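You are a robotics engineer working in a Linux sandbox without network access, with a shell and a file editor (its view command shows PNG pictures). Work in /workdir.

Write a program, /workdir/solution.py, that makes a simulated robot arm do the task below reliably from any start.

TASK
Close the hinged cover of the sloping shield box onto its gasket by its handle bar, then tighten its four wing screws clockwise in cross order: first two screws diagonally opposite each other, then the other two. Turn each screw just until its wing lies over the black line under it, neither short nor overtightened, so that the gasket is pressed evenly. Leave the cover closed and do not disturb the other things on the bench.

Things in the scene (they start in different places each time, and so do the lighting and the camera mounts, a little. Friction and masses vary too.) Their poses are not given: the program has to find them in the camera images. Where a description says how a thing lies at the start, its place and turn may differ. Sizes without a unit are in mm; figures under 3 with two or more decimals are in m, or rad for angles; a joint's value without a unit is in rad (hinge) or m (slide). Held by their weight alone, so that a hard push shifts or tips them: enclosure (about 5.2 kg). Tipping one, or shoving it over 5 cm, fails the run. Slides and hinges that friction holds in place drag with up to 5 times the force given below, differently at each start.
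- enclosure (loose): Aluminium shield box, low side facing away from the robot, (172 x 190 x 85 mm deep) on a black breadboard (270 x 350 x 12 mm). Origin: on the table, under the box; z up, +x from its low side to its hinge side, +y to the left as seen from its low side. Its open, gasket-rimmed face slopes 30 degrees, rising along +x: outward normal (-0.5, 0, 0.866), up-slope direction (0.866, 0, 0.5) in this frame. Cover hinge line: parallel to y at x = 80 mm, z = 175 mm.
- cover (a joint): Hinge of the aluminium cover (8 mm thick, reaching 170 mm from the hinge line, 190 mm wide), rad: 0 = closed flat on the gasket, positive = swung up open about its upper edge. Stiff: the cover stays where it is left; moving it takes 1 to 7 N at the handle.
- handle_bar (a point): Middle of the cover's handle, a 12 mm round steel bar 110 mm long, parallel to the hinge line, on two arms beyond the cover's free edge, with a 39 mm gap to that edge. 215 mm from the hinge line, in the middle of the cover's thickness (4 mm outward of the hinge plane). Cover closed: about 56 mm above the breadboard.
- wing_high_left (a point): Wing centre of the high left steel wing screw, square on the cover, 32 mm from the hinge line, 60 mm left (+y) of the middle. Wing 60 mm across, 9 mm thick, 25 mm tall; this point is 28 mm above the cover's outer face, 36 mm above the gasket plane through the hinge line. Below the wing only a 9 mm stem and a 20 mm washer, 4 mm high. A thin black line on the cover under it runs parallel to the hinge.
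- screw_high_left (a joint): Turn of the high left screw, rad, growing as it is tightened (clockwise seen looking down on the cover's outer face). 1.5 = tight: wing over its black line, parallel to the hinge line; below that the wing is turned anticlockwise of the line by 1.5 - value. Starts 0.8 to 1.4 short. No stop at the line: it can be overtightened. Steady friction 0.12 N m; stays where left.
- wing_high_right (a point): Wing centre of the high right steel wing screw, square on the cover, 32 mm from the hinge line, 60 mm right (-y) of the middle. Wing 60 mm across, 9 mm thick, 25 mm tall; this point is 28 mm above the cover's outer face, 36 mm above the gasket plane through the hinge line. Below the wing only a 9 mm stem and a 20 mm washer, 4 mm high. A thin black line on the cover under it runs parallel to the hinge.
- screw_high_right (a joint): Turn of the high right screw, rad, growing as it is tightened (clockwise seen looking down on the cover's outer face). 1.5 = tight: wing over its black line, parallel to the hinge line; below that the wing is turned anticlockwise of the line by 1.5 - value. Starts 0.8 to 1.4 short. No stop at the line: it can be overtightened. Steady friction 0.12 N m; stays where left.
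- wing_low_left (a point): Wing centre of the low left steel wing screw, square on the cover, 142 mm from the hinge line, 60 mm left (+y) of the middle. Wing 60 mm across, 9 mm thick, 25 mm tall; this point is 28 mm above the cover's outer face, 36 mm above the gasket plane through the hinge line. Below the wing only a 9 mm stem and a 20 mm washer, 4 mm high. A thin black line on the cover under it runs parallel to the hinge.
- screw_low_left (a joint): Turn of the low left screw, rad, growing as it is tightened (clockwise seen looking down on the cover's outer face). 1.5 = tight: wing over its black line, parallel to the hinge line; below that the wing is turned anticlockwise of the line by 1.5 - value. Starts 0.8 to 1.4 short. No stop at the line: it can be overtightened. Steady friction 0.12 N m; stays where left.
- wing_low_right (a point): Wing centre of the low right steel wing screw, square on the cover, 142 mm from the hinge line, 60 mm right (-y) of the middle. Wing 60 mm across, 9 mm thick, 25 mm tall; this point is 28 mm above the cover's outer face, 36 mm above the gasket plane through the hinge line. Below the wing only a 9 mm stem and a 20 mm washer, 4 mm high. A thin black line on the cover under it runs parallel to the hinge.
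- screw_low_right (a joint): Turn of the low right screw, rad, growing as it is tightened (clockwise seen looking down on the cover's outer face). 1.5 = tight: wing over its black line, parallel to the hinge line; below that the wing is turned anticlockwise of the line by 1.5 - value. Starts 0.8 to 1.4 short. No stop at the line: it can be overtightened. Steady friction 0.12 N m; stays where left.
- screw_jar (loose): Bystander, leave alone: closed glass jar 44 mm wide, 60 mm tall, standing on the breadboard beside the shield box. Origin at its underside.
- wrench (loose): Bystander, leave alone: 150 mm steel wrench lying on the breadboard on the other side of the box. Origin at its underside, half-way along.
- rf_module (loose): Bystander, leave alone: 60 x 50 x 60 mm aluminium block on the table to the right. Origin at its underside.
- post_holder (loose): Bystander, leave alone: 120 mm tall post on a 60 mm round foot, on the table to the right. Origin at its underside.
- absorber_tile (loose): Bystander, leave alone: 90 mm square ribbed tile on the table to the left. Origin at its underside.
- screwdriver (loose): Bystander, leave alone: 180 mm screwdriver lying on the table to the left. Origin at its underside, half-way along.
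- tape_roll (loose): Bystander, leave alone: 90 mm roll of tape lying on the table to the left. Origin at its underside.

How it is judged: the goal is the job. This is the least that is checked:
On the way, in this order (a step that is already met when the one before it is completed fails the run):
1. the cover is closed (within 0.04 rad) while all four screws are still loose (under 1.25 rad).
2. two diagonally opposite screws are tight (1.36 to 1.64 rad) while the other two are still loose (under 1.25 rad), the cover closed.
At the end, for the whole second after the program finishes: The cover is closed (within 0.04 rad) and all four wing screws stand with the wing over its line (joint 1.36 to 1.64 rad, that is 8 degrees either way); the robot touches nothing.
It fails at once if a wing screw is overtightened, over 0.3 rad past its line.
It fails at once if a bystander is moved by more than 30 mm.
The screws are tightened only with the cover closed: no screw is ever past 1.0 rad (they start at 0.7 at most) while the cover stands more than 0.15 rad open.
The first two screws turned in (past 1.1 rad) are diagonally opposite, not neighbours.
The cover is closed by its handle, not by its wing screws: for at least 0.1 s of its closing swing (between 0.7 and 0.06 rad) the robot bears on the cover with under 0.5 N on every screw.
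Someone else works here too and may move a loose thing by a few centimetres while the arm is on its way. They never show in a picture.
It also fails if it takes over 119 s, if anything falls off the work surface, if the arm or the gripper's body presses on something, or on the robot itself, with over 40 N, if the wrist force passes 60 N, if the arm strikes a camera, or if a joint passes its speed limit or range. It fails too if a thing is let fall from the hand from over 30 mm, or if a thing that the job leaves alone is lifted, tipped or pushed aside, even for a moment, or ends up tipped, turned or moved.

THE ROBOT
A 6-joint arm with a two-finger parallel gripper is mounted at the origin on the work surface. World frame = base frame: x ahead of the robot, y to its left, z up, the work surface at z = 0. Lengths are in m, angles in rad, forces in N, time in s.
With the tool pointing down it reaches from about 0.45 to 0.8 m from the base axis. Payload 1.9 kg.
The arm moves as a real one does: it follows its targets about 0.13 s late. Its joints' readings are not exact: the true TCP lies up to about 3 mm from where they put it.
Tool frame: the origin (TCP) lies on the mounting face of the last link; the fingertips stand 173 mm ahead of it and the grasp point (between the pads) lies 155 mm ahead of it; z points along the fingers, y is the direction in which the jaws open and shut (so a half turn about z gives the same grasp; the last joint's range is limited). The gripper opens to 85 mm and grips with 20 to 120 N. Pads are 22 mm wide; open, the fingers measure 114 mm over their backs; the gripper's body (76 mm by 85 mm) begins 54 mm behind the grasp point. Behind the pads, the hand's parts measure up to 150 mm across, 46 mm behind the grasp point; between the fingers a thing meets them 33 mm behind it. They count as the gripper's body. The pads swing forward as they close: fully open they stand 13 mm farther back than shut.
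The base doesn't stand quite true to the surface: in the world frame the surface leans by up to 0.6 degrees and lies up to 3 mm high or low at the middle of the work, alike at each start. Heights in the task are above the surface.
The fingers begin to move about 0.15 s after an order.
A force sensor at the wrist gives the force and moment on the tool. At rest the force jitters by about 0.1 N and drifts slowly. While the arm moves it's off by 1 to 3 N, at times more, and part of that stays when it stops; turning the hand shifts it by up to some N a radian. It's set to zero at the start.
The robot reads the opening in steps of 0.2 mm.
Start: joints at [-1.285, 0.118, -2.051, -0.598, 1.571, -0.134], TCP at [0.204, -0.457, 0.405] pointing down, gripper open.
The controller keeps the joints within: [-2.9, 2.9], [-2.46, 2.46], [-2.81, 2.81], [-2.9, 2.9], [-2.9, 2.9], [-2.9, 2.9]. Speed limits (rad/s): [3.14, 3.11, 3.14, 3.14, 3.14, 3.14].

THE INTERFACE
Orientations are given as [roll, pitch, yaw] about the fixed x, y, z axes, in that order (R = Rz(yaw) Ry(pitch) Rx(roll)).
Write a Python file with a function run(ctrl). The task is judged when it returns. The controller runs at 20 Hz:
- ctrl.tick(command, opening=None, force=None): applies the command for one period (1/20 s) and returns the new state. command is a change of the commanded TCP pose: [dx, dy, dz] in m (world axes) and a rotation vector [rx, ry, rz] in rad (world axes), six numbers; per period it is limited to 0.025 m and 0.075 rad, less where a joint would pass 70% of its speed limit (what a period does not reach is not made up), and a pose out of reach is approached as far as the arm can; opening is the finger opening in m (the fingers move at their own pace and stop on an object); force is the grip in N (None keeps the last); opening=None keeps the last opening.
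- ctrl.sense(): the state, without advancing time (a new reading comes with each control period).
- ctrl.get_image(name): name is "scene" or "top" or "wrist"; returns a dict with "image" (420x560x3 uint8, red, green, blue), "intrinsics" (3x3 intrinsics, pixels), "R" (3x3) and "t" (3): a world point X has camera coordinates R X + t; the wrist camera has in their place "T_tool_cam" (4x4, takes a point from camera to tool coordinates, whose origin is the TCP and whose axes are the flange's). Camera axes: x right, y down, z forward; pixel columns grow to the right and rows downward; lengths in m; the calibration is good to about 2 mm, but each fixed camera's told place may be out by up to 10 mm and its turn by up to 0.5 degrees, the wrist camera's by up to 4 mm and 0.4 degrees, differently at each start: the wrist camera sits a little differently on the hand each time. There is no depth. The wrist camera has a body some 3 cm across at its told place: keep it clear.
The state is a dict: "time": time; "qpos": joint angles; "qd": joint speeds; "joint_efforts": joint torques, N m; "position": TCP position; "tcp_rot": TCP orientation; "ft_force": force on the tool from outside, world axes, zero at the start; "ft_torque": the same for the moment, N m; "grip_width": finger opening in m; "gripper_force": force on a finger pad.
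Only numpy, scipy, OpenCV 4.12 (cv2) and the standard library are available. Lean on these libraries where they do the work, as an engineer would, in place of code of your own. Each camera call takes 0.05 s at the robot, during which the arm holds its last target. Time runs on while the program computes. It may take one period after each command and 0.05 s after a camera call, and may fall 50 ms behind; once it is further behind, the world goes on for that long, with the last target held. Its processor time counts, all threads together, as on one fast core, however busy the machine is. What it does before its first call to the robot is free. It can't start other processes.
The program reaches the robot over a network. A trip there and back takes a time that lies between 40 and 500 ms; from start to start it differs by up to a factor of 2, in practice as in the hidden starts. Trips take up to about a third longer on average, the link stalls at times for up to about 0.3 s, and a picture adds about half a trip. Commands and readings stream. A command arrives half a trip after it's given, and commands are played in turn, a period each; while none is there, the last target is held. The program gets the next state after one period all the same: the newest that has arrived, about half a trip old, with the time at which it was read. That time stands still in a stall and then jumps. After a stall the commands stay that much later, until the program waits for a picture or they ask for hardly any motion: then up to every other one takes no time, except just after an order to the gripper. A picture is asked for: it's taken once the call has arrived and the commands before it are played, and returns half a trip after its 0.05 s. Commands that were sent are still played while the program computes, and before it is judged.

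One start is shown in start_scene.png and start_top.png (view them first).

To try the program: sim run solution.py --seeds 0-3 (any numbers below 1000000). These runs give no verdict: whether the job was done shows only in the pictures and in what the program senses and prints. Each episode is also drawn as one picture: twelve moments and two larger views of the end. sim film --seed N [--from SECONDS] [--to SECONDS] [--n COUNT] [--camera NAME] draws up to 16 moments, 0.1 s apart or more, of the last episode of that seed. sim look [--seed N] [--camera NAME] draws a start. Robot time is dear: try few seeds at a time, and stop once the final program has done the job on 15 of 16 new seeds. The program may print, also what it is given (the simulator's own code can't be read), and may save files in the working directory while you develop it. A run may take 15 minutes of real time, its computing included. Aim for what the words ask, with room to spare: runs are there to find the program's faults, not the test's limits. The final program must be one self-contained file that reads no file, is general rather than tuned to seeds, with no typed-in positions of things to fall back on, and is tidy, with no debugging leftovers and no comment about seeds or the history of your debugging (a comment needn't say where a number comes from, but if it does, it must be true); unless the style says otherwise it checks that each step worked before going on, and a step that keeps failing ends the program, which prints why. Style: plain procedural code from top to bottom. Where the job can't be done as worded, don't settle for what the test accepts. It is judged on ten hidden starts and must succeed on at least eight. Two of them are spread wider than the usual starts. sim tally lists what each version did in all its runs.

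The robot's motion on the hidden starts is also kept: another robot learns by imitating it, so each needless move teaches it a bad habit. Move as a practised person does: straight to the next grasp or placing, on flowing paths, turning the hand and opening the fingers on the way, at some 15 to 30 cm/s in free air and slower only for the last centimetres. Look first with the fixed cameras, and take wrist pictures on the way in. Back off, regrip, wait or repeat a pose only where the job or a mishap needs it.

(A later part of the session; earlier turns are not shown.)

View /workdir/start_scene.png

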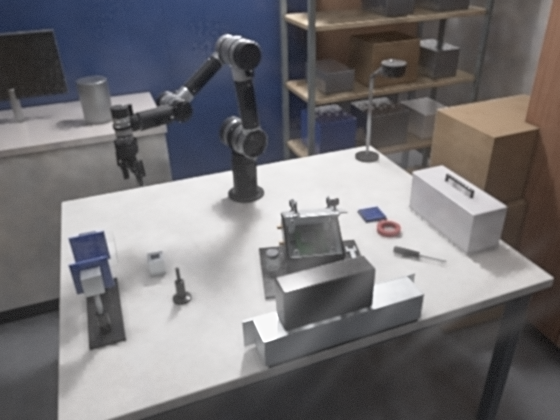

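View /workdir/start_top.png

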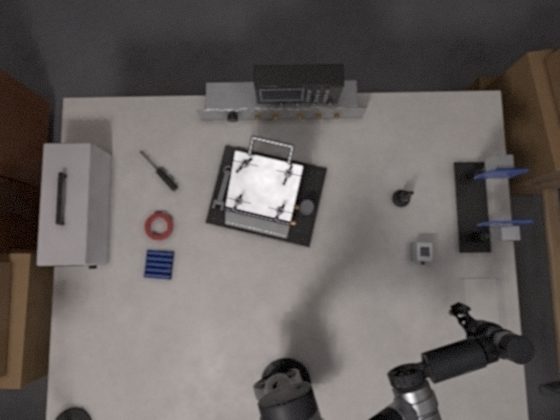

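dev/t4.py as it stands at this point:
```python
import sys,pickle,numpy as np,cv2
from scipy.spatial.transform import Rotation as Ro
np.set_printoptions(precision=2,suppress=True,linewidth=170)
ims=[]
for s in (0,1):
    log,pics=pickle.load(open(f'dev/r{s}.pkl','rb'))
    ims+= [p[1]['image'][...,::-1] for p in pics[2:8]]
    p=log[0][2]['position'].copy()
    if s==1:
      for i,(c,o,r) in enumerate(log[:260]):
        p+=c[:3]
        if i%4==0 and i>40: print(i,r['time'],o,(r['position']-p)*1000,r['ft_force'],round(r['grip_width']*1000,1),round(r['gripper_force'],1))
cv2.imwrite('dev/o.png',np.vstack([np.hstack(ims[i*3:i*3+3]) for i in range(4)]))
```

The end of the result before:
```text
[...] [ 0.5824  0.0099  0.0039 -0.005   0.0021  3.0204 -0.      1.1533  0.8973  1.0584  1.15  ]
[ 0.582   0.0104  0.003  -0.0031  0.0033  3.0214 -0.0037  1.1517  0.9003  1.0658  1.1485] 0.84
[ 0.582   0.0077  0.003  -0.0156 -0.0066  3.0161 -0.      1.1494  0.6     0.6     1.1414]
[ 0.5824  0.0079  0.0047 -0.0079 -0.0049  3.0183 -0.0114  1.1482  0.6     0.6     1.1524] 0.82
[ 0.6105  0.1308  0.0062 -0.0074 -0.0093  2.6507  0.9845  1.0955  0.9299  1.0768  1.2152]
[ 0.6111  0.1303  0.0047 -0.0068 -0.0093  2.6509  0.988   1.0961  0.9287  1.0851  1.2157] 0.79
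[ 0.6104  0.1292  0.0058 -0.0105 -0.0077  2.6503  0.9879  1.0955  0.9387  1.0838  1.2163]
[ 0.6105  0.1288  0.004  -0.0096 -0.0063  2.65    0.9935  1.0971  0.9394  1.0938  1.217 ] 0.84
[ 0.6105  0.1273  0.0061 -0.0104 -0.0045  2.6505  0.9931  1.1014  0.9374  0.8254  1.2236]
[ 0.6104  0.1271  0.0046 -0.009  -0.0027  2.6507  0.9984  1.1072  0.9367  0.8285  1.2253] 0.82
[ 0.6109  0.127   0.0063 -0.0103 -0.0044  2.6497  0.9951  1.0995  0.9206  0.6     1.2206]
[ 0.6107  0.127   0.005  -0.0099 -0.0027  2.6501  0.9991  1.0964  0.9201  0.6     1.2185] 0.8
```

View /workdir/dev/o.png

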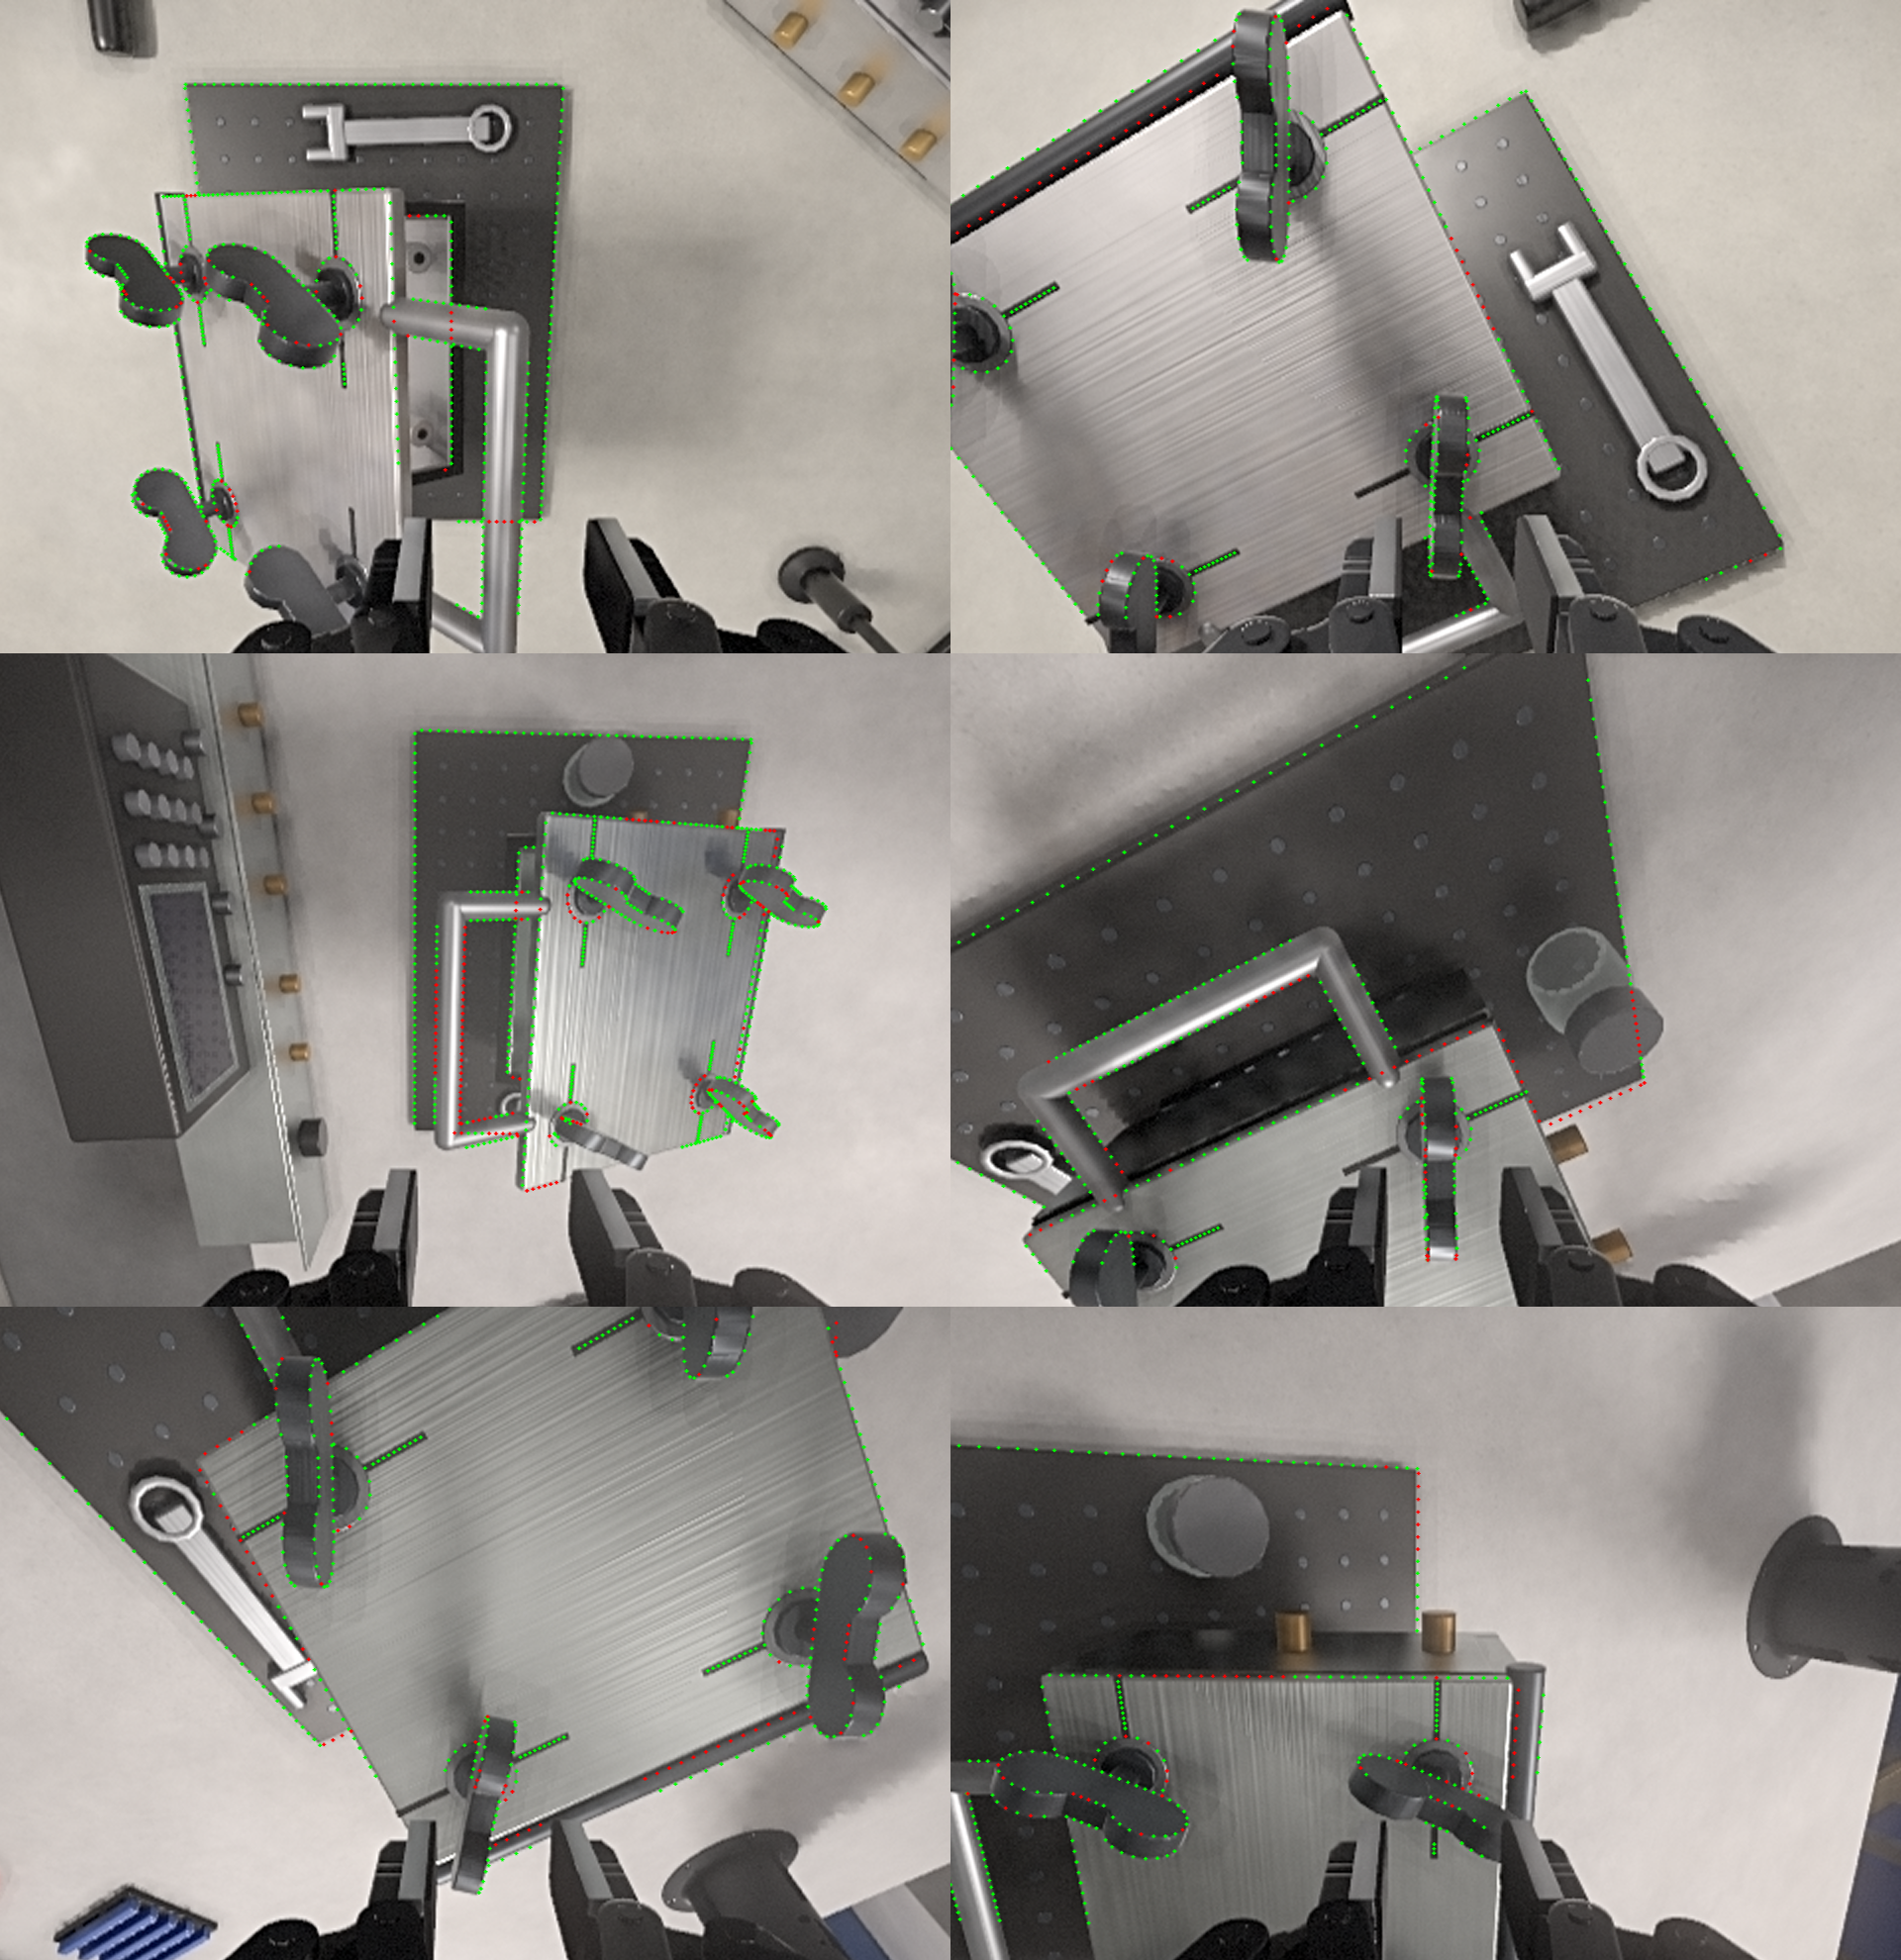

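```bash
cd /workdir; cat > dev/t4.py <<'E'
import sys,pickle,numpy as np,cv2
from scipy.spatial.transform import Rotation as Ro
np.set_printoptions(precision=1,suppress=True,linewidth=170,floatmode='fixed')
s,a,b,st=map(int,sys.argv[1:5])
log,pics=pickle.load(open(f'dev/r{s}.pkl','rb'))
p=pics[1][2]['position'].copy();R=Ro.from_euler('xyz',pics[1][2]['tcp_rot'])
print([q[3] for q in pics])
for i,(c,o,r) in enumerate(log):
    p+=c[:3];R=Ro.from_rotvec(c[3:])*R;S=Ro.from_euler('xyz',r['tcp_rot'])
    if i%st==0 and a<=i<b: print(i,'%.2f'%r['time'],o,'cmd',p*1000,'err',(r['position']-p)*1000,'rot',(S*R.inv()).as_rotvec()*1000,'Ftool',S.inv().apply(r['ft_force']),'Tz %.2f'%S.inv().apply(r['ft_torque'])[2],round(r['grip_width']*1000,1),round(r['gripper_force'],1))
E
python3 dev/t4.py 0 80 300 3; python3 dev/t4.py 1 290 320 1
```

```text
[0, 0, 65, 83, 316, 344, 367, 395, 426]
81 5.42 0.04 cmd [578.1   1.0 531.6] err [ 6.0 -8.7 16.9] rot [7.4 2.3 2.1] Ftool [-6.6 -0.2  1.1] Tz -0.06 39.9 0.0
84 5.97 0.04 cmd [578.0   1.0 531.0] err [ 0.3 -0.1  1.1] rot [ 1.4 -1.0 -0.0] Ftool [-6.4  0.6  0.0] Tz -0.06 39.9 0.0
87 6.13 0.04 cmd [577.8   1.0 525.1] err [ 0.4 -0.1  7.0] rot [ 2.6 -0.2  0.2] Ftool [-6.4  0.4  0.3] Tz -0.05 39.9 0.0
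90 6.28 0.04 cmd [577.3   1.1 512.1] err [ 0.9 -0.2 20.0] rot [5.8 1.7 0.6] Ftool [-6.4  0.3  0.3] Tz -0.06 39.9 0.0
93 6.42 0.04 cmd [576.7   1.2 498.0] err [ 1.3 -0.3 32.8] rot [8.8 2.3 0.9] Ftool [-6.7  0.3  0.0] Tz -0.06 39.9 0.0
96 6.58 0.04 cmd [576.3   1.2 489.3] err [ 0.8 -0.3 33.8] rot [8.5 0.3 0.7] Ftool [-6.9  0.5 -0.0] Tz -0.05 39.9 0.0
99 6.72 0.04 cmd [576.2   1.2 487.7] err [-0.3 -0.2 23.9] rot [ 5.4 -2.8  0.5] Ftool [-6.2  0.7 -0.3] Tz -0.05 39.9 0.0
102 6.87 0 cmd [576.2   1.2 487.7] err [-0.8  0.0 11.1] rot [ 2.4 -3.1  0.3] Ftool [-6.4  0.2 -0.4] Tz -0.06 39.9 0.0
105 7.03 0 cmd [576.2   1.2 487.7] err [-0.5  0.0  2.4] rot [ 0.9 -1.6  0.1] Ftool [-6.6  1.0  0.6] Tz -0.06 39.9 0.0
108 7.15 0 cmd [576.2   1.2 487.7] err [-0.2 -0.0  1.3] rot [ 0.5 -2.1  0.1] Ftool [-6.4  0.3 -0.0] Tz -0.06 39.9 0.0
111 7.32 0 cmd [576.2   1.2 487.7] err [-0.1 -0.0  1.1] rot [ 0.5 -2.2  0.0] Ftool [-6.4  0.5  0.2] Tz -0.06 21.7 0.0
114 7.47 0 cmd [576.2   1.2 487.7] err [ 0.0 -0.1  1.0] rot [-0.8 -2.4  0.1] Ftool [-6.7  0.6 -0.8] Tz -0.06 10.9 23.1
117 7.63 0 cmd [576.2   1.2 487.7] err [ 0.0 -0.1  1.0] rot [-0.8 -2.4  0.1] Ftool [-6.7  0.5 -0.9] Tz -0.06 10.9 23.1
120 7.77 0 cmd [576.2   1.2 487.7] err [ 0.0 -0.1  1.0] rot [-0.8 -2.4  0.1] Ftool [-6.7  0.6 -0.8] Tz -0.06 10.9 23.1
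123 7.92 0 cmd [576.2   1.2 487.7] err [ 0.0 -0.1  1.0] rot [-0.7 -2.4  0.1] Ftool [-5.9  1.1 -2.2] Tz -0.05 10.9 23.3
126 8.08 0 cmd [576.4   0.9 487.4] err [-0.2  0.2  1.3] rot [-1.2 -2.8  0.1] Ftool [-5.9  1.2 -2.2] Tz -0.05 10.9 23.3
129 8.22 0 cmd [578.8  -2.7 483.9] err [-2.5  3.9  4.8] rot [-6.9 -6.4  0.1] Ftool [-6.6  1.7 -4.7] Tz -0.06 10.9 23.5
132 8.38 0 cmd [583.9 -10.5 475.9] err [-7.6 11.6 12.8] rot [-19.4 -14.6   0.2] Ftool [-6.7  1.6 -4.8] Tz -0.06 10.9 23.5
135 8.53 0 cmd [589.3 -18.7 466.5] err [-12.5  19.6  21.5] rot [-34.4 -23.1   0.1] Ftool [ -9.2   9.1 -12.0] Tz -0.07 10.9 24.2
138 8.62 0 cmd [594.4 -26.6 456.6] err [-16.2  25.6  28.9] rot [-48.1 -30.3   0.4] Ftool [ -5.1  10.3 -12.5] Tz -0.08 10.9 24.3
141 8.82 0 cmd [599.2 -34.0 446.4] err [-14.8  23.8  29.4] rot [-48.0 -29.4   1.0] Ftool [ -5.7  11.3 -12.8] Tz -0.06 10.9 24.4
144 8.97 0 cmd [603.8 -40.9 435.8] err [-13.5  22.1  29.9] rot [-47.2 -28.7   0.8] Ftool [ -4.9  13.0 -14.0] Tz -0.06 10.9 24.5
147 9.13 0 cmd [607.9 -47.3 424.9] err [-12.3  20.4  30.3] rot [-46.3 -28.0   0.8] Ftool [ -3.5  13.3 -13.2] Tz -0.08 10.9 24.6
150 9.28 0 cmd [611.8 -53.2 413.6] err [-11.3  19.0  31.2] rot [-46.3 -28.0   0.8] Ftool [ -2.9  13.7 -12.2] Tz -0.09 10.9 24.7
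153 9.43 0 cmd [615.3 -58.7 402.1] err [-10.4  17.7  31.7] rot [-46.1 -27.1   0.9] Ftool [ -3.2  12.8 -11.4] Tz -0.07 10.9 24.6
156 9.58 0 cmd [618.4 -63.6 390.4] err [-9.6 16.3 32.0] rot [-45.8 -25.9   0.9] Ftool [ -3.4  13.0 -10.6] Tz -0.06 10.9 24.7
159 9.70 0 cmd [621.2 -67.9 378.4] err [-9.4 16.2 35.0] rot [-48.8 -27.3   1.0] Ftool [-3.5 12.6 -9.4] Tz -0.05 10.9 24.8
162 9.87 0 cmd [623.7 -71.8 366.3] err [-8.1 14.1 34.0] rot [-47.0 -25.4   1.1] Ftool [-4.4 12.0 -8.6] Tz -0.05 10.9 24.8
165 10.03 0 cmd [625.8 -75.1 354.0] err [-6.8 12.3 33.8] rot [-46.2 -24.5   1.2] Ftool [-4.8 10.5 -7.0] Tz -0.04 10.9 24.8
168 10.15 0 cmd [627.5 -77.8 341.6] err [-6.1 11.5 36.2] rot [-48.6 -25.6   1.4] Ftool [-6.9  8.6 -6.4] Tz -0.04 10.9 24.7
171 10.32 0 cmd [628.8 -80.0 329.2] err [-4.6  9.5 35.3] rot [-47.1 -23.8   1.6] Ftool [-10.7   6.9  -5.9] Tz -0.02 10.9 24.7
174 10.47 0 cmd [629.8 -81.6 316.8] err [-3.4  7.7 34.8] rot [-46.4 -23.3   1.6] Ftool [-9.5  7.4 -5.8] Tz -0.02 10.9 24.8
177 10.63 0 cmd [630.5 -82.7 304.3] err [-2.3  6.0 34.2] rot [-45.8 -22.9   1.5] Ftool [-9.6  9.1 -5.7] Tz -0.02 10.9 24.9
180 10.78 0 cmd [630.7 -83.2 291.9] err [-1.3  4.4 34.1] rot [-45.9 -22.9   1.6] Ftool [-10.1   8.7  -5.4] Tz -0.03 10.9 25.0
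183 10.93 0 cmd [630.6 -83.2 279.6] err [-0.2  2.8 34.0] rot [-46.1 -23.0   1.6] Ftool [-9.0 10.1 -4.7] Tz -0.03 10.9 25.1
186 11.07 0 cmd [630.2 -82.7 267.4] err [ 0.7  1.3 34.5] rot [-47.0 -23.6   1.6] Ftool [-8.5 10.4 -4.2] Tz -0.03 10.9 25.2
189 11.23 0 cmd [629.3 -81.6 255.3] err [ 1.7 -0.3 33.5] rot [-46.5 -23.1   1.6] Ftool [-7.9 10.7 -4.6] Tz -0.04 10.9 25.3
192 11.38 0 cmd [628.2 -80.0 243.5] err [ 2.7 -1.7 33.0] rot [-46.3 -23.0   1.7] Ftool [-7.8 12.2 -4.5] Tz -0.04 10.9 25.5
195 11.52 0 cmd [626.9 -78.1 233.1] err [ 3.5 -3.0 32.5] rot [-46.1 -22.9   1.7] Ftool [-7.2 11.5 -3.6] Tz -0.04 10.9 25.5
198 11.68 0 cmd [626.2 -77.1 228.4] err [ 3.3 -3.1 24.5] rot [-36.3 -17.1   0.9] Ftool [-5.8 11.7 -4.2] Tz -0.06 10.9 25.6
201 11.82 0 cmd [626.1 -77.0 228.0] err [ 2.1 -2.2 13.9] rot [-21.9  -9.3  -0.7] Ftool [-3.7  7.9 -3.8] Tz -0.06 10.9 25.6
204 11.98 0 cmd [626.1 -77.0 228.0] err [ 0.7 -1.1  3.9] rot [-7.3 -1.6 -2.9] Ftool [-0.1  4.8 -3.7] Tz -0.10 10.9 25.6
207 12.08 0 cmd [626.1 -77.0 228.0] err [ 0.3 -0.5  1.2] rot [-4.2  0.5 -2.9] Ftool [ 0.3  5.1 -3.2] Tz -0.10 10.9 25.6
210 12.28 0 cmd [626.1 -77.0 228.0] err [ 0.2 -0.4  0.5] rot [-3.3  0.9 -2.8] Ftool [-0.7  4.7 -3.5] Tz -0.10 10.9 25.7
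213 12.43 0 cmd [625.8 -76.6 227.1] err [ 0.5 -0.8  1.3] rot [-3.3  0.9 -2.8] Ftool [-0.7  4.5 -3.5] Tz -0.10 10.9 25.7
216 12.55 0 cmd [625.8 -76.6 227.1] err [ 0.5 -0.8  1.3] rot [-3.3  0.9 -2.8] Ftool [-0.7  4.6 -3.5] Tz -0.09 10.9 25.7
219 12.68 0 cmd [625.8 -76.6 227.1] err [ 0.5 -0.8  1.3] rot [-3.3  0.9 -2.8] Ftool [-0.7  4.6 -3.4] Tz -0.10 10.9 25.6
222 12.85 0 cmd [625.8 -76.6 227.1] err [ 0.3 -0.5  0.7] rot [-3.1  0.6 -2.6] Ftool [-0.4  4.8 -3.6] Tz -0.10 10.9 25.7
225 13.02 0 cmd [625.8 -76.6 227.1] err [ 0.2 -0.4  0.5] rot [-3.2  0.7 -2.5] Ftool [-0.6  4.9 -3.8] Tz -0.10 10.9 25.7
228 13.18 0 cmd [625.6 -76.2 226.3] err [ 0.5 -0.8  1.4] rot [-3.2  0.6 -2.5] Ftool [-0.6  4.8 -3.7] Tz -0.08 10.9 25.7
231 13.29 0 cmd [625.6 -76.2 226.3] err [ 0.5 -0.8  1.4] rot [-3.2  0.6 -2.5] Ftool [-0.7  4.8 -3.7] Tz -0.08 10.9 25.7
234 13.46 0 cmd [625.6 -76.2 226.3] err [ 0.3 -0.6  0.9] rot [-3.1  0.3 -2.3] Ftool [-0.6  4.7 -3.7] Tz -0.09 10.9 25.7
237 13.62 0 cmd [625.6 -76.2 226.3] err [ 0.2 -0.5  0.5] rot [-3.1  0.5 -2.1] Ftool [-0.8  4.8 -3.7] Tz -0.08 10.9 25.7
240 13.77 0 cmd [625.3 -75.8 225.4] err [ 0.5 -0.9  1.4] rot [-3.1  0.5 -2.0] Ftool [-0.8  4.7 -3.7] Tz -0.08 10.9 25.7
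243 13.92 0 cmd [625.3 -75.8 225.4] err [ 0.5 -0.9  1.4] rot [-3.1  0.4 -2.0] Ftool [-0.8  4.7 -3.7] Tz -0.08 10.9 25.7
246 14.08 0 cmd [625.3 -75.8 225.4] err [ 0.4 -0.7  1.0] rot [-3.0  0.2 -1.9] Ftool [-0.7  4.9 -3.9] Tz -0.08 10.9 25.7
249 14.22 0 cmd [625.3 -75.8 225.4] err [ 0.2 -0.5  0.5] rot [-3.0  0.4 -1.7] Ftool [-0.5  5.1 -3.4] Tz -0.07 10.9 25.7
252 14.36 0 cmd [625.0 -75.4 224.5] err [ 0.5 -0.9  1.4] rot [-3.0  0.3 -1.6] Ftool [-0.7  5.1 -3.4] Tz -0.08 10.9 25.7
255 14.53 0 cmd [625.0 -75.4 224.5] err [ 0.5 -0.9  1.4] rot [-3.0  0.3 -1.6] Ftool [-0.6  5.1 -3.5] Tz -0.08 10.9 25.7
258 14.68 0 cmd [625.0 -75.4 224.5] err [ 0.5 -0.9  1.3] rot [-3.0  0.1 -1.6] Ftool [-1.1  4.0 -3.8] Tz -0.08 10.9 25.7
261 14.83 0 cmd [625.0 -75.4 224.5] err [ 0.3 -0.5  0.6] rot [-3.1  0.2 -1.2] Ftool [-0.5  5.3 -3.4] Tz -0.08 10.9 25.7
264 14.97 0 cmd [625.0 -75.4 224.5] err [ 0.2 -0.5  0.5] rot [-3.1  0.2 -1.1] Ftool [-0.6  5.3 -3.5] Tz -0.08 10.9 25.7
267 15.13 0.03 cmd [625.0 -75.4 224.5] err [ 0.2 -0.5  0.5] rot [-3.0  0.1 -1.1] Ftool [-0.6  5.2 -3.6] Tz -0.07 10.9 25.7
270 15.28 0.03 cmd [625.0 -75.4 224.5] err [ 0.3 -0.5  0.5] rot [-3.0  0.1 -1.1] Ftool [-0.5  5.2 -3.5] Tz -0.07 10.9 25.7
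273 15.43 0.03 cmd [625.0 -75.4 224.5] err [ 0.2 -0.5  0.3] rot [-3.0  0.7 -1.1] Ftool [-5.4  2.0  0.3] Tz -0.07 12.4 0.6
276 15.58 0.03 cmd [625.0 -75.4 224.5] err [-0.5 -0.3 -0.7] rot [-2.0  3.0 -1.2] Ftool [-6.7  0.6 -0.9] Tz -0.06 29.8 0.0
279 15.70 0.03 cmd [625.8 -76.7 227.3] err [-1.3  1.2 -3.5] rot [-0.8  2.8 -1.8] Ftool [-6.2  0.3 -1.0] Tz -0.06 30.0 0.0
282 15.88 0.03 cmd [629.3 -83.5 242.4] err [ -4.7   8.3 -18.6] rot [ -5.2   7.0 -15.8] Ftool [-6.3  0.3 -0.9] Tz -0.06 30.0 0.0
285 16.01 0.03 cmd [630.5 -93.3 265.1] err [ -5.9  18.2 -41.3] rot [-28.4  26.7 -78.5] Ftool [-6.3  0.0 -0.9] Tz -0.06 30.0 0.0
288 16.18 0.03 cmd [ 627.4 -101.0  284.1] err [ -1.9  25.4 -57.2] rot [ -62.5   63.1 -170.2] Ftool [-6.6  0.2 -0.0] Tz -0.06 30.0 0.0
291 16.32 0.03 cmd [ 621.9 -106.5  298.8] err [  7.5  24.4 -53.6] rot [ -96.8   87.2 -256.2] Ftool [-6.0  0.6 -1.0] Tz -0.07 30.0 0.0
294 16.48 0.03 cmd [ 615.1 -110.3  310.3] err [ 14.8  18.9 -42.6] rot [-115.6  100.2 -306.6] Ftool [-6.7 -0.3 -1.1] Tz -0.06 30.0 0.0
297 16.61 0.03 cmd [ 607.5 -112.7  319.2] err [ 19.4  14.7 -35.2] rot [-129.3  111.5 -343.7] Ftool [-7.0 -0.3 -1.1] Tz -0.07 30.0 0.0
[0, 0, 61, 92, 254, 282, 305, 333, 364]
290 17.20 0.03 cmd [691.3  58.5 347.8] err [-43.2   4.3  26.9] rot [ -1.2 -25.8   2.8] Ftool [ 1.0 -2.2  0.7] Tz -0.03 30.0 0.0
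291 17.25 0.03 cmd [700.0  57.6 342.4] err [-51.2   5.1  32.4] rot [ -1.3 -31.6   3.3] Ftool [ 0.5 -1.8  1.2] Tz -0.04 30.0 0.0
292 17.29 0.03 cmd [708.6  56.7 337.1] err [-58.0   6.0  37.8] rot [ -1.3 -38.8   3.7] Ftool [ 0.9 -1.7  0.5] Tz -0.02 30.0 0.0
293 17.34 0.03 cmd [717.2  55.8 331.7] err [-62.8   6.9  42.0] rot [ -1.5 -44.3   4.2] Ftool [ 1.2 -1.7  1.4] Tz -0.04 30.0 0.0
294 17.38 0.03 cmd [725.7  54.9 326.5] err [-67.2   7.7  45.1] rot [ -1.5 -47.3   4.7] Ftool [ 0.9 -1.6  1.4] Tz -0.04 30.0 0.0
295 17.44 0.03 cmd [733.6  54.1 321.6] err [-67.7   8.4  45.5] rot [ -1.5 -47.3   5.1] Ftool [ 0.5 -1.8  0.5] Tz -0.05 30.0 0.0
296 17.49 0.03 cmd [740.3  53.4 317.4] err [-67.0   9.0  44.9] rot [ -1.5 -46.4   5.5] Ftool [ 1.3 -1.9  0.6] Tz -0.04 30.0 0.0
297 17.52 0.03 cmd [745.5  52.9 314.1] err [-68.2   9.5  45.6] rot [ -1.5 -46.8   5.8] Ftool [ 1.2 -2.7  0.5] Tz -0.04 30.0 0.0
298 17.60 0.03 cmd [749.0  52.6 312.0] err [-57.9   9.7  38.7] rot [ -1.4 -39.9   6.0] Ftool [ 0.7 -2.2  0.6] Tz -0.05 30.0 0.0
299 17.65 0.03 cmd [750.9  52.4 310.8] err [-51.7   9.6  34.6] rot [ -1.3 -35.8   5.8] Ftool [ 1.1 -1.6  1.0] Tz -0.04 30.0 0.0
300 17.70 0.03 cmd [751.6  52.3 310.3] err [-44.2   9.1  29.9] rot [ -1.2 -31.0   5.2] Ftool [ 0.9 -3.6  1.1] Tz -0.06 30.0 0.0
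301 17.76 0.03 cmd [751.8  52.3 310.2] err [-35.0   8.3  24.1] rot [ -0.9 -25.9   4.9] Ftool [ 1.3 -2.5  0.5] Tz -0.05 30.0 0.0
302 17.81 0.03 cmd [751.8  52.3 310.2] err [-28.1   7.7  19.5] rot [ -0.6 -21.8   4.3] Ftool [ 1.5 -2.4  1.0] Tz -0.05 30.0 0.0
303 17.86 0.03 cmd [751.8  52.3 310.2] err [-21.5   7.0  15.4] rot [ -0.5 -17.3   3.8] Ftool [ 1.7 -2.9 -0.4] Tz -0.04 30.0 0.0
304 17.89 0.03 cmd [751.8  52.3 310.2] err [-17.2   6.7  12.7] rot [ -0.3 -14.7   3.5] Ftool [ 1.2 -3.3 -0.1] Tz -0.05 30.0 0.0
305 18.42 0.03 cmd [751.7  52.1 310.3] err [-0.1  1.4  1.9] rot [-0.1 -3.2  0.6] Ftool [ 1.2 -2.2  0.6] Tz -0.04 30.0 0.0
306 18.47 0.03 cmd [751.1  51.6 310.6] err [0.5 1.6 1.4] rot [-0.3 -2.8  0.4] Ftool [ 1.1 -2.1  0.5] Tz -0.04 30.0 0.0
307 18.51 0.03 cmd [749.6  50.2 311.4] err [2.0 2.7 0.3] rot [-0.3 -2.1  0.2] Ftool [ 1.0 -2.2  0.8] Tz -0.05 30.0 0.0
308 18.55 0.03 cmd [747.0  47.6 312.7] err [ 4.7  5.1 -1.3] rot [-0.2 -1.3 -0.0] Ftool [ 1.0 -2.2  0.7] Tz -0.04 30.0 0.0
309 18.62 0.03 cmd [743.0  43.7 314.8] err [ 8.7  8.8 -3.7] rot [-0.2 -0.2 -0.2] Ftool [ 1.3 -2.5  0.7] Tz -0.05 30.0 0.0
310 18.67 0.03 cmd [737.9  38.6 317.5] err [13.9 13.7 -6.5] rot [ 0.1  0.8 -0.2] Ftool [ 1.4 -2.3  0.6] Tz -0.05 30.0 0.0
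311 18.72 0.03 cmd [731.8  32.7 320.7] err [19.9 19.6 -9.6] rot [ 0.3  1.8 -0.2] Ftool [ 1.4 -2.3  0.6] Tz -0.05 30.0 0.0
312 18.75 0.03 cmd [725.3  26.3 324.0] err [ 26.4  25.9 -13.0] rot [ 0.5  2.8 -0.3] Ftool [ 1.4 -2.3  0.6] Tz -0.05 30.0 0.0
313 18.80 0.03 cmd [718.7  19.8 327.5] err [ 33.0  32.2 -16.5] rot [ 0.8  3.9 -0.3] Ftool [ 1.4 -2.5  0.5] Tz -0.05 30.0 0.0
314 18.86 0.03 cmd [712.1  13.4 330.9] err [ 39.0  38.0 -20.9] rot [ 1.1  7.7 -0.2] Ftool [ 1.1 -2.7  0.2] Tz -0.04 30.0 0.0
315 18.92 0.03 cmd [705.5   6.9 334.4] err [ 43.8  42.9 -25.2] rot [ 1.4 11.7  0.1] Ftool [ 1.5 -2.8  0.7] Tz -0.05 30.0 0.0
316 18.97 0.03 cmd [698.9   0.4 337.8] err [ 47.9  46.9 -28.1] rot [ 1.7 13.4  0.3] Ftool [ 1.5 -3.3  1.1] Tz -0.05 30.0 0.0
317 19.02 0.03 cmd [692.3  -6.1 341.3] err [ 50.8  49.7 -29.9] rot [ 1.9 14.4  0.4] Ftool [ 1.2 -2.9  0.8] Tz -0.05 30.0 0.0
318 19.05 0.03 cmd [685.7 -12.6 344.7] err [ 54.3  53.2 -31.6] rot [ 2.1 15.0  0.5] Ftool [ 1.4 -3.1  1.2] Tz -0.05 30.0 0.0
319 19.09 0.03 cmd [679.1 -19.1 348.2] err [ 56.5  55.3 -32.5] rot [ 2.2 15.2  0.5] Ftool [ 1.7 -2.8  1.0] Tz -0.05 30.0 0.0
```

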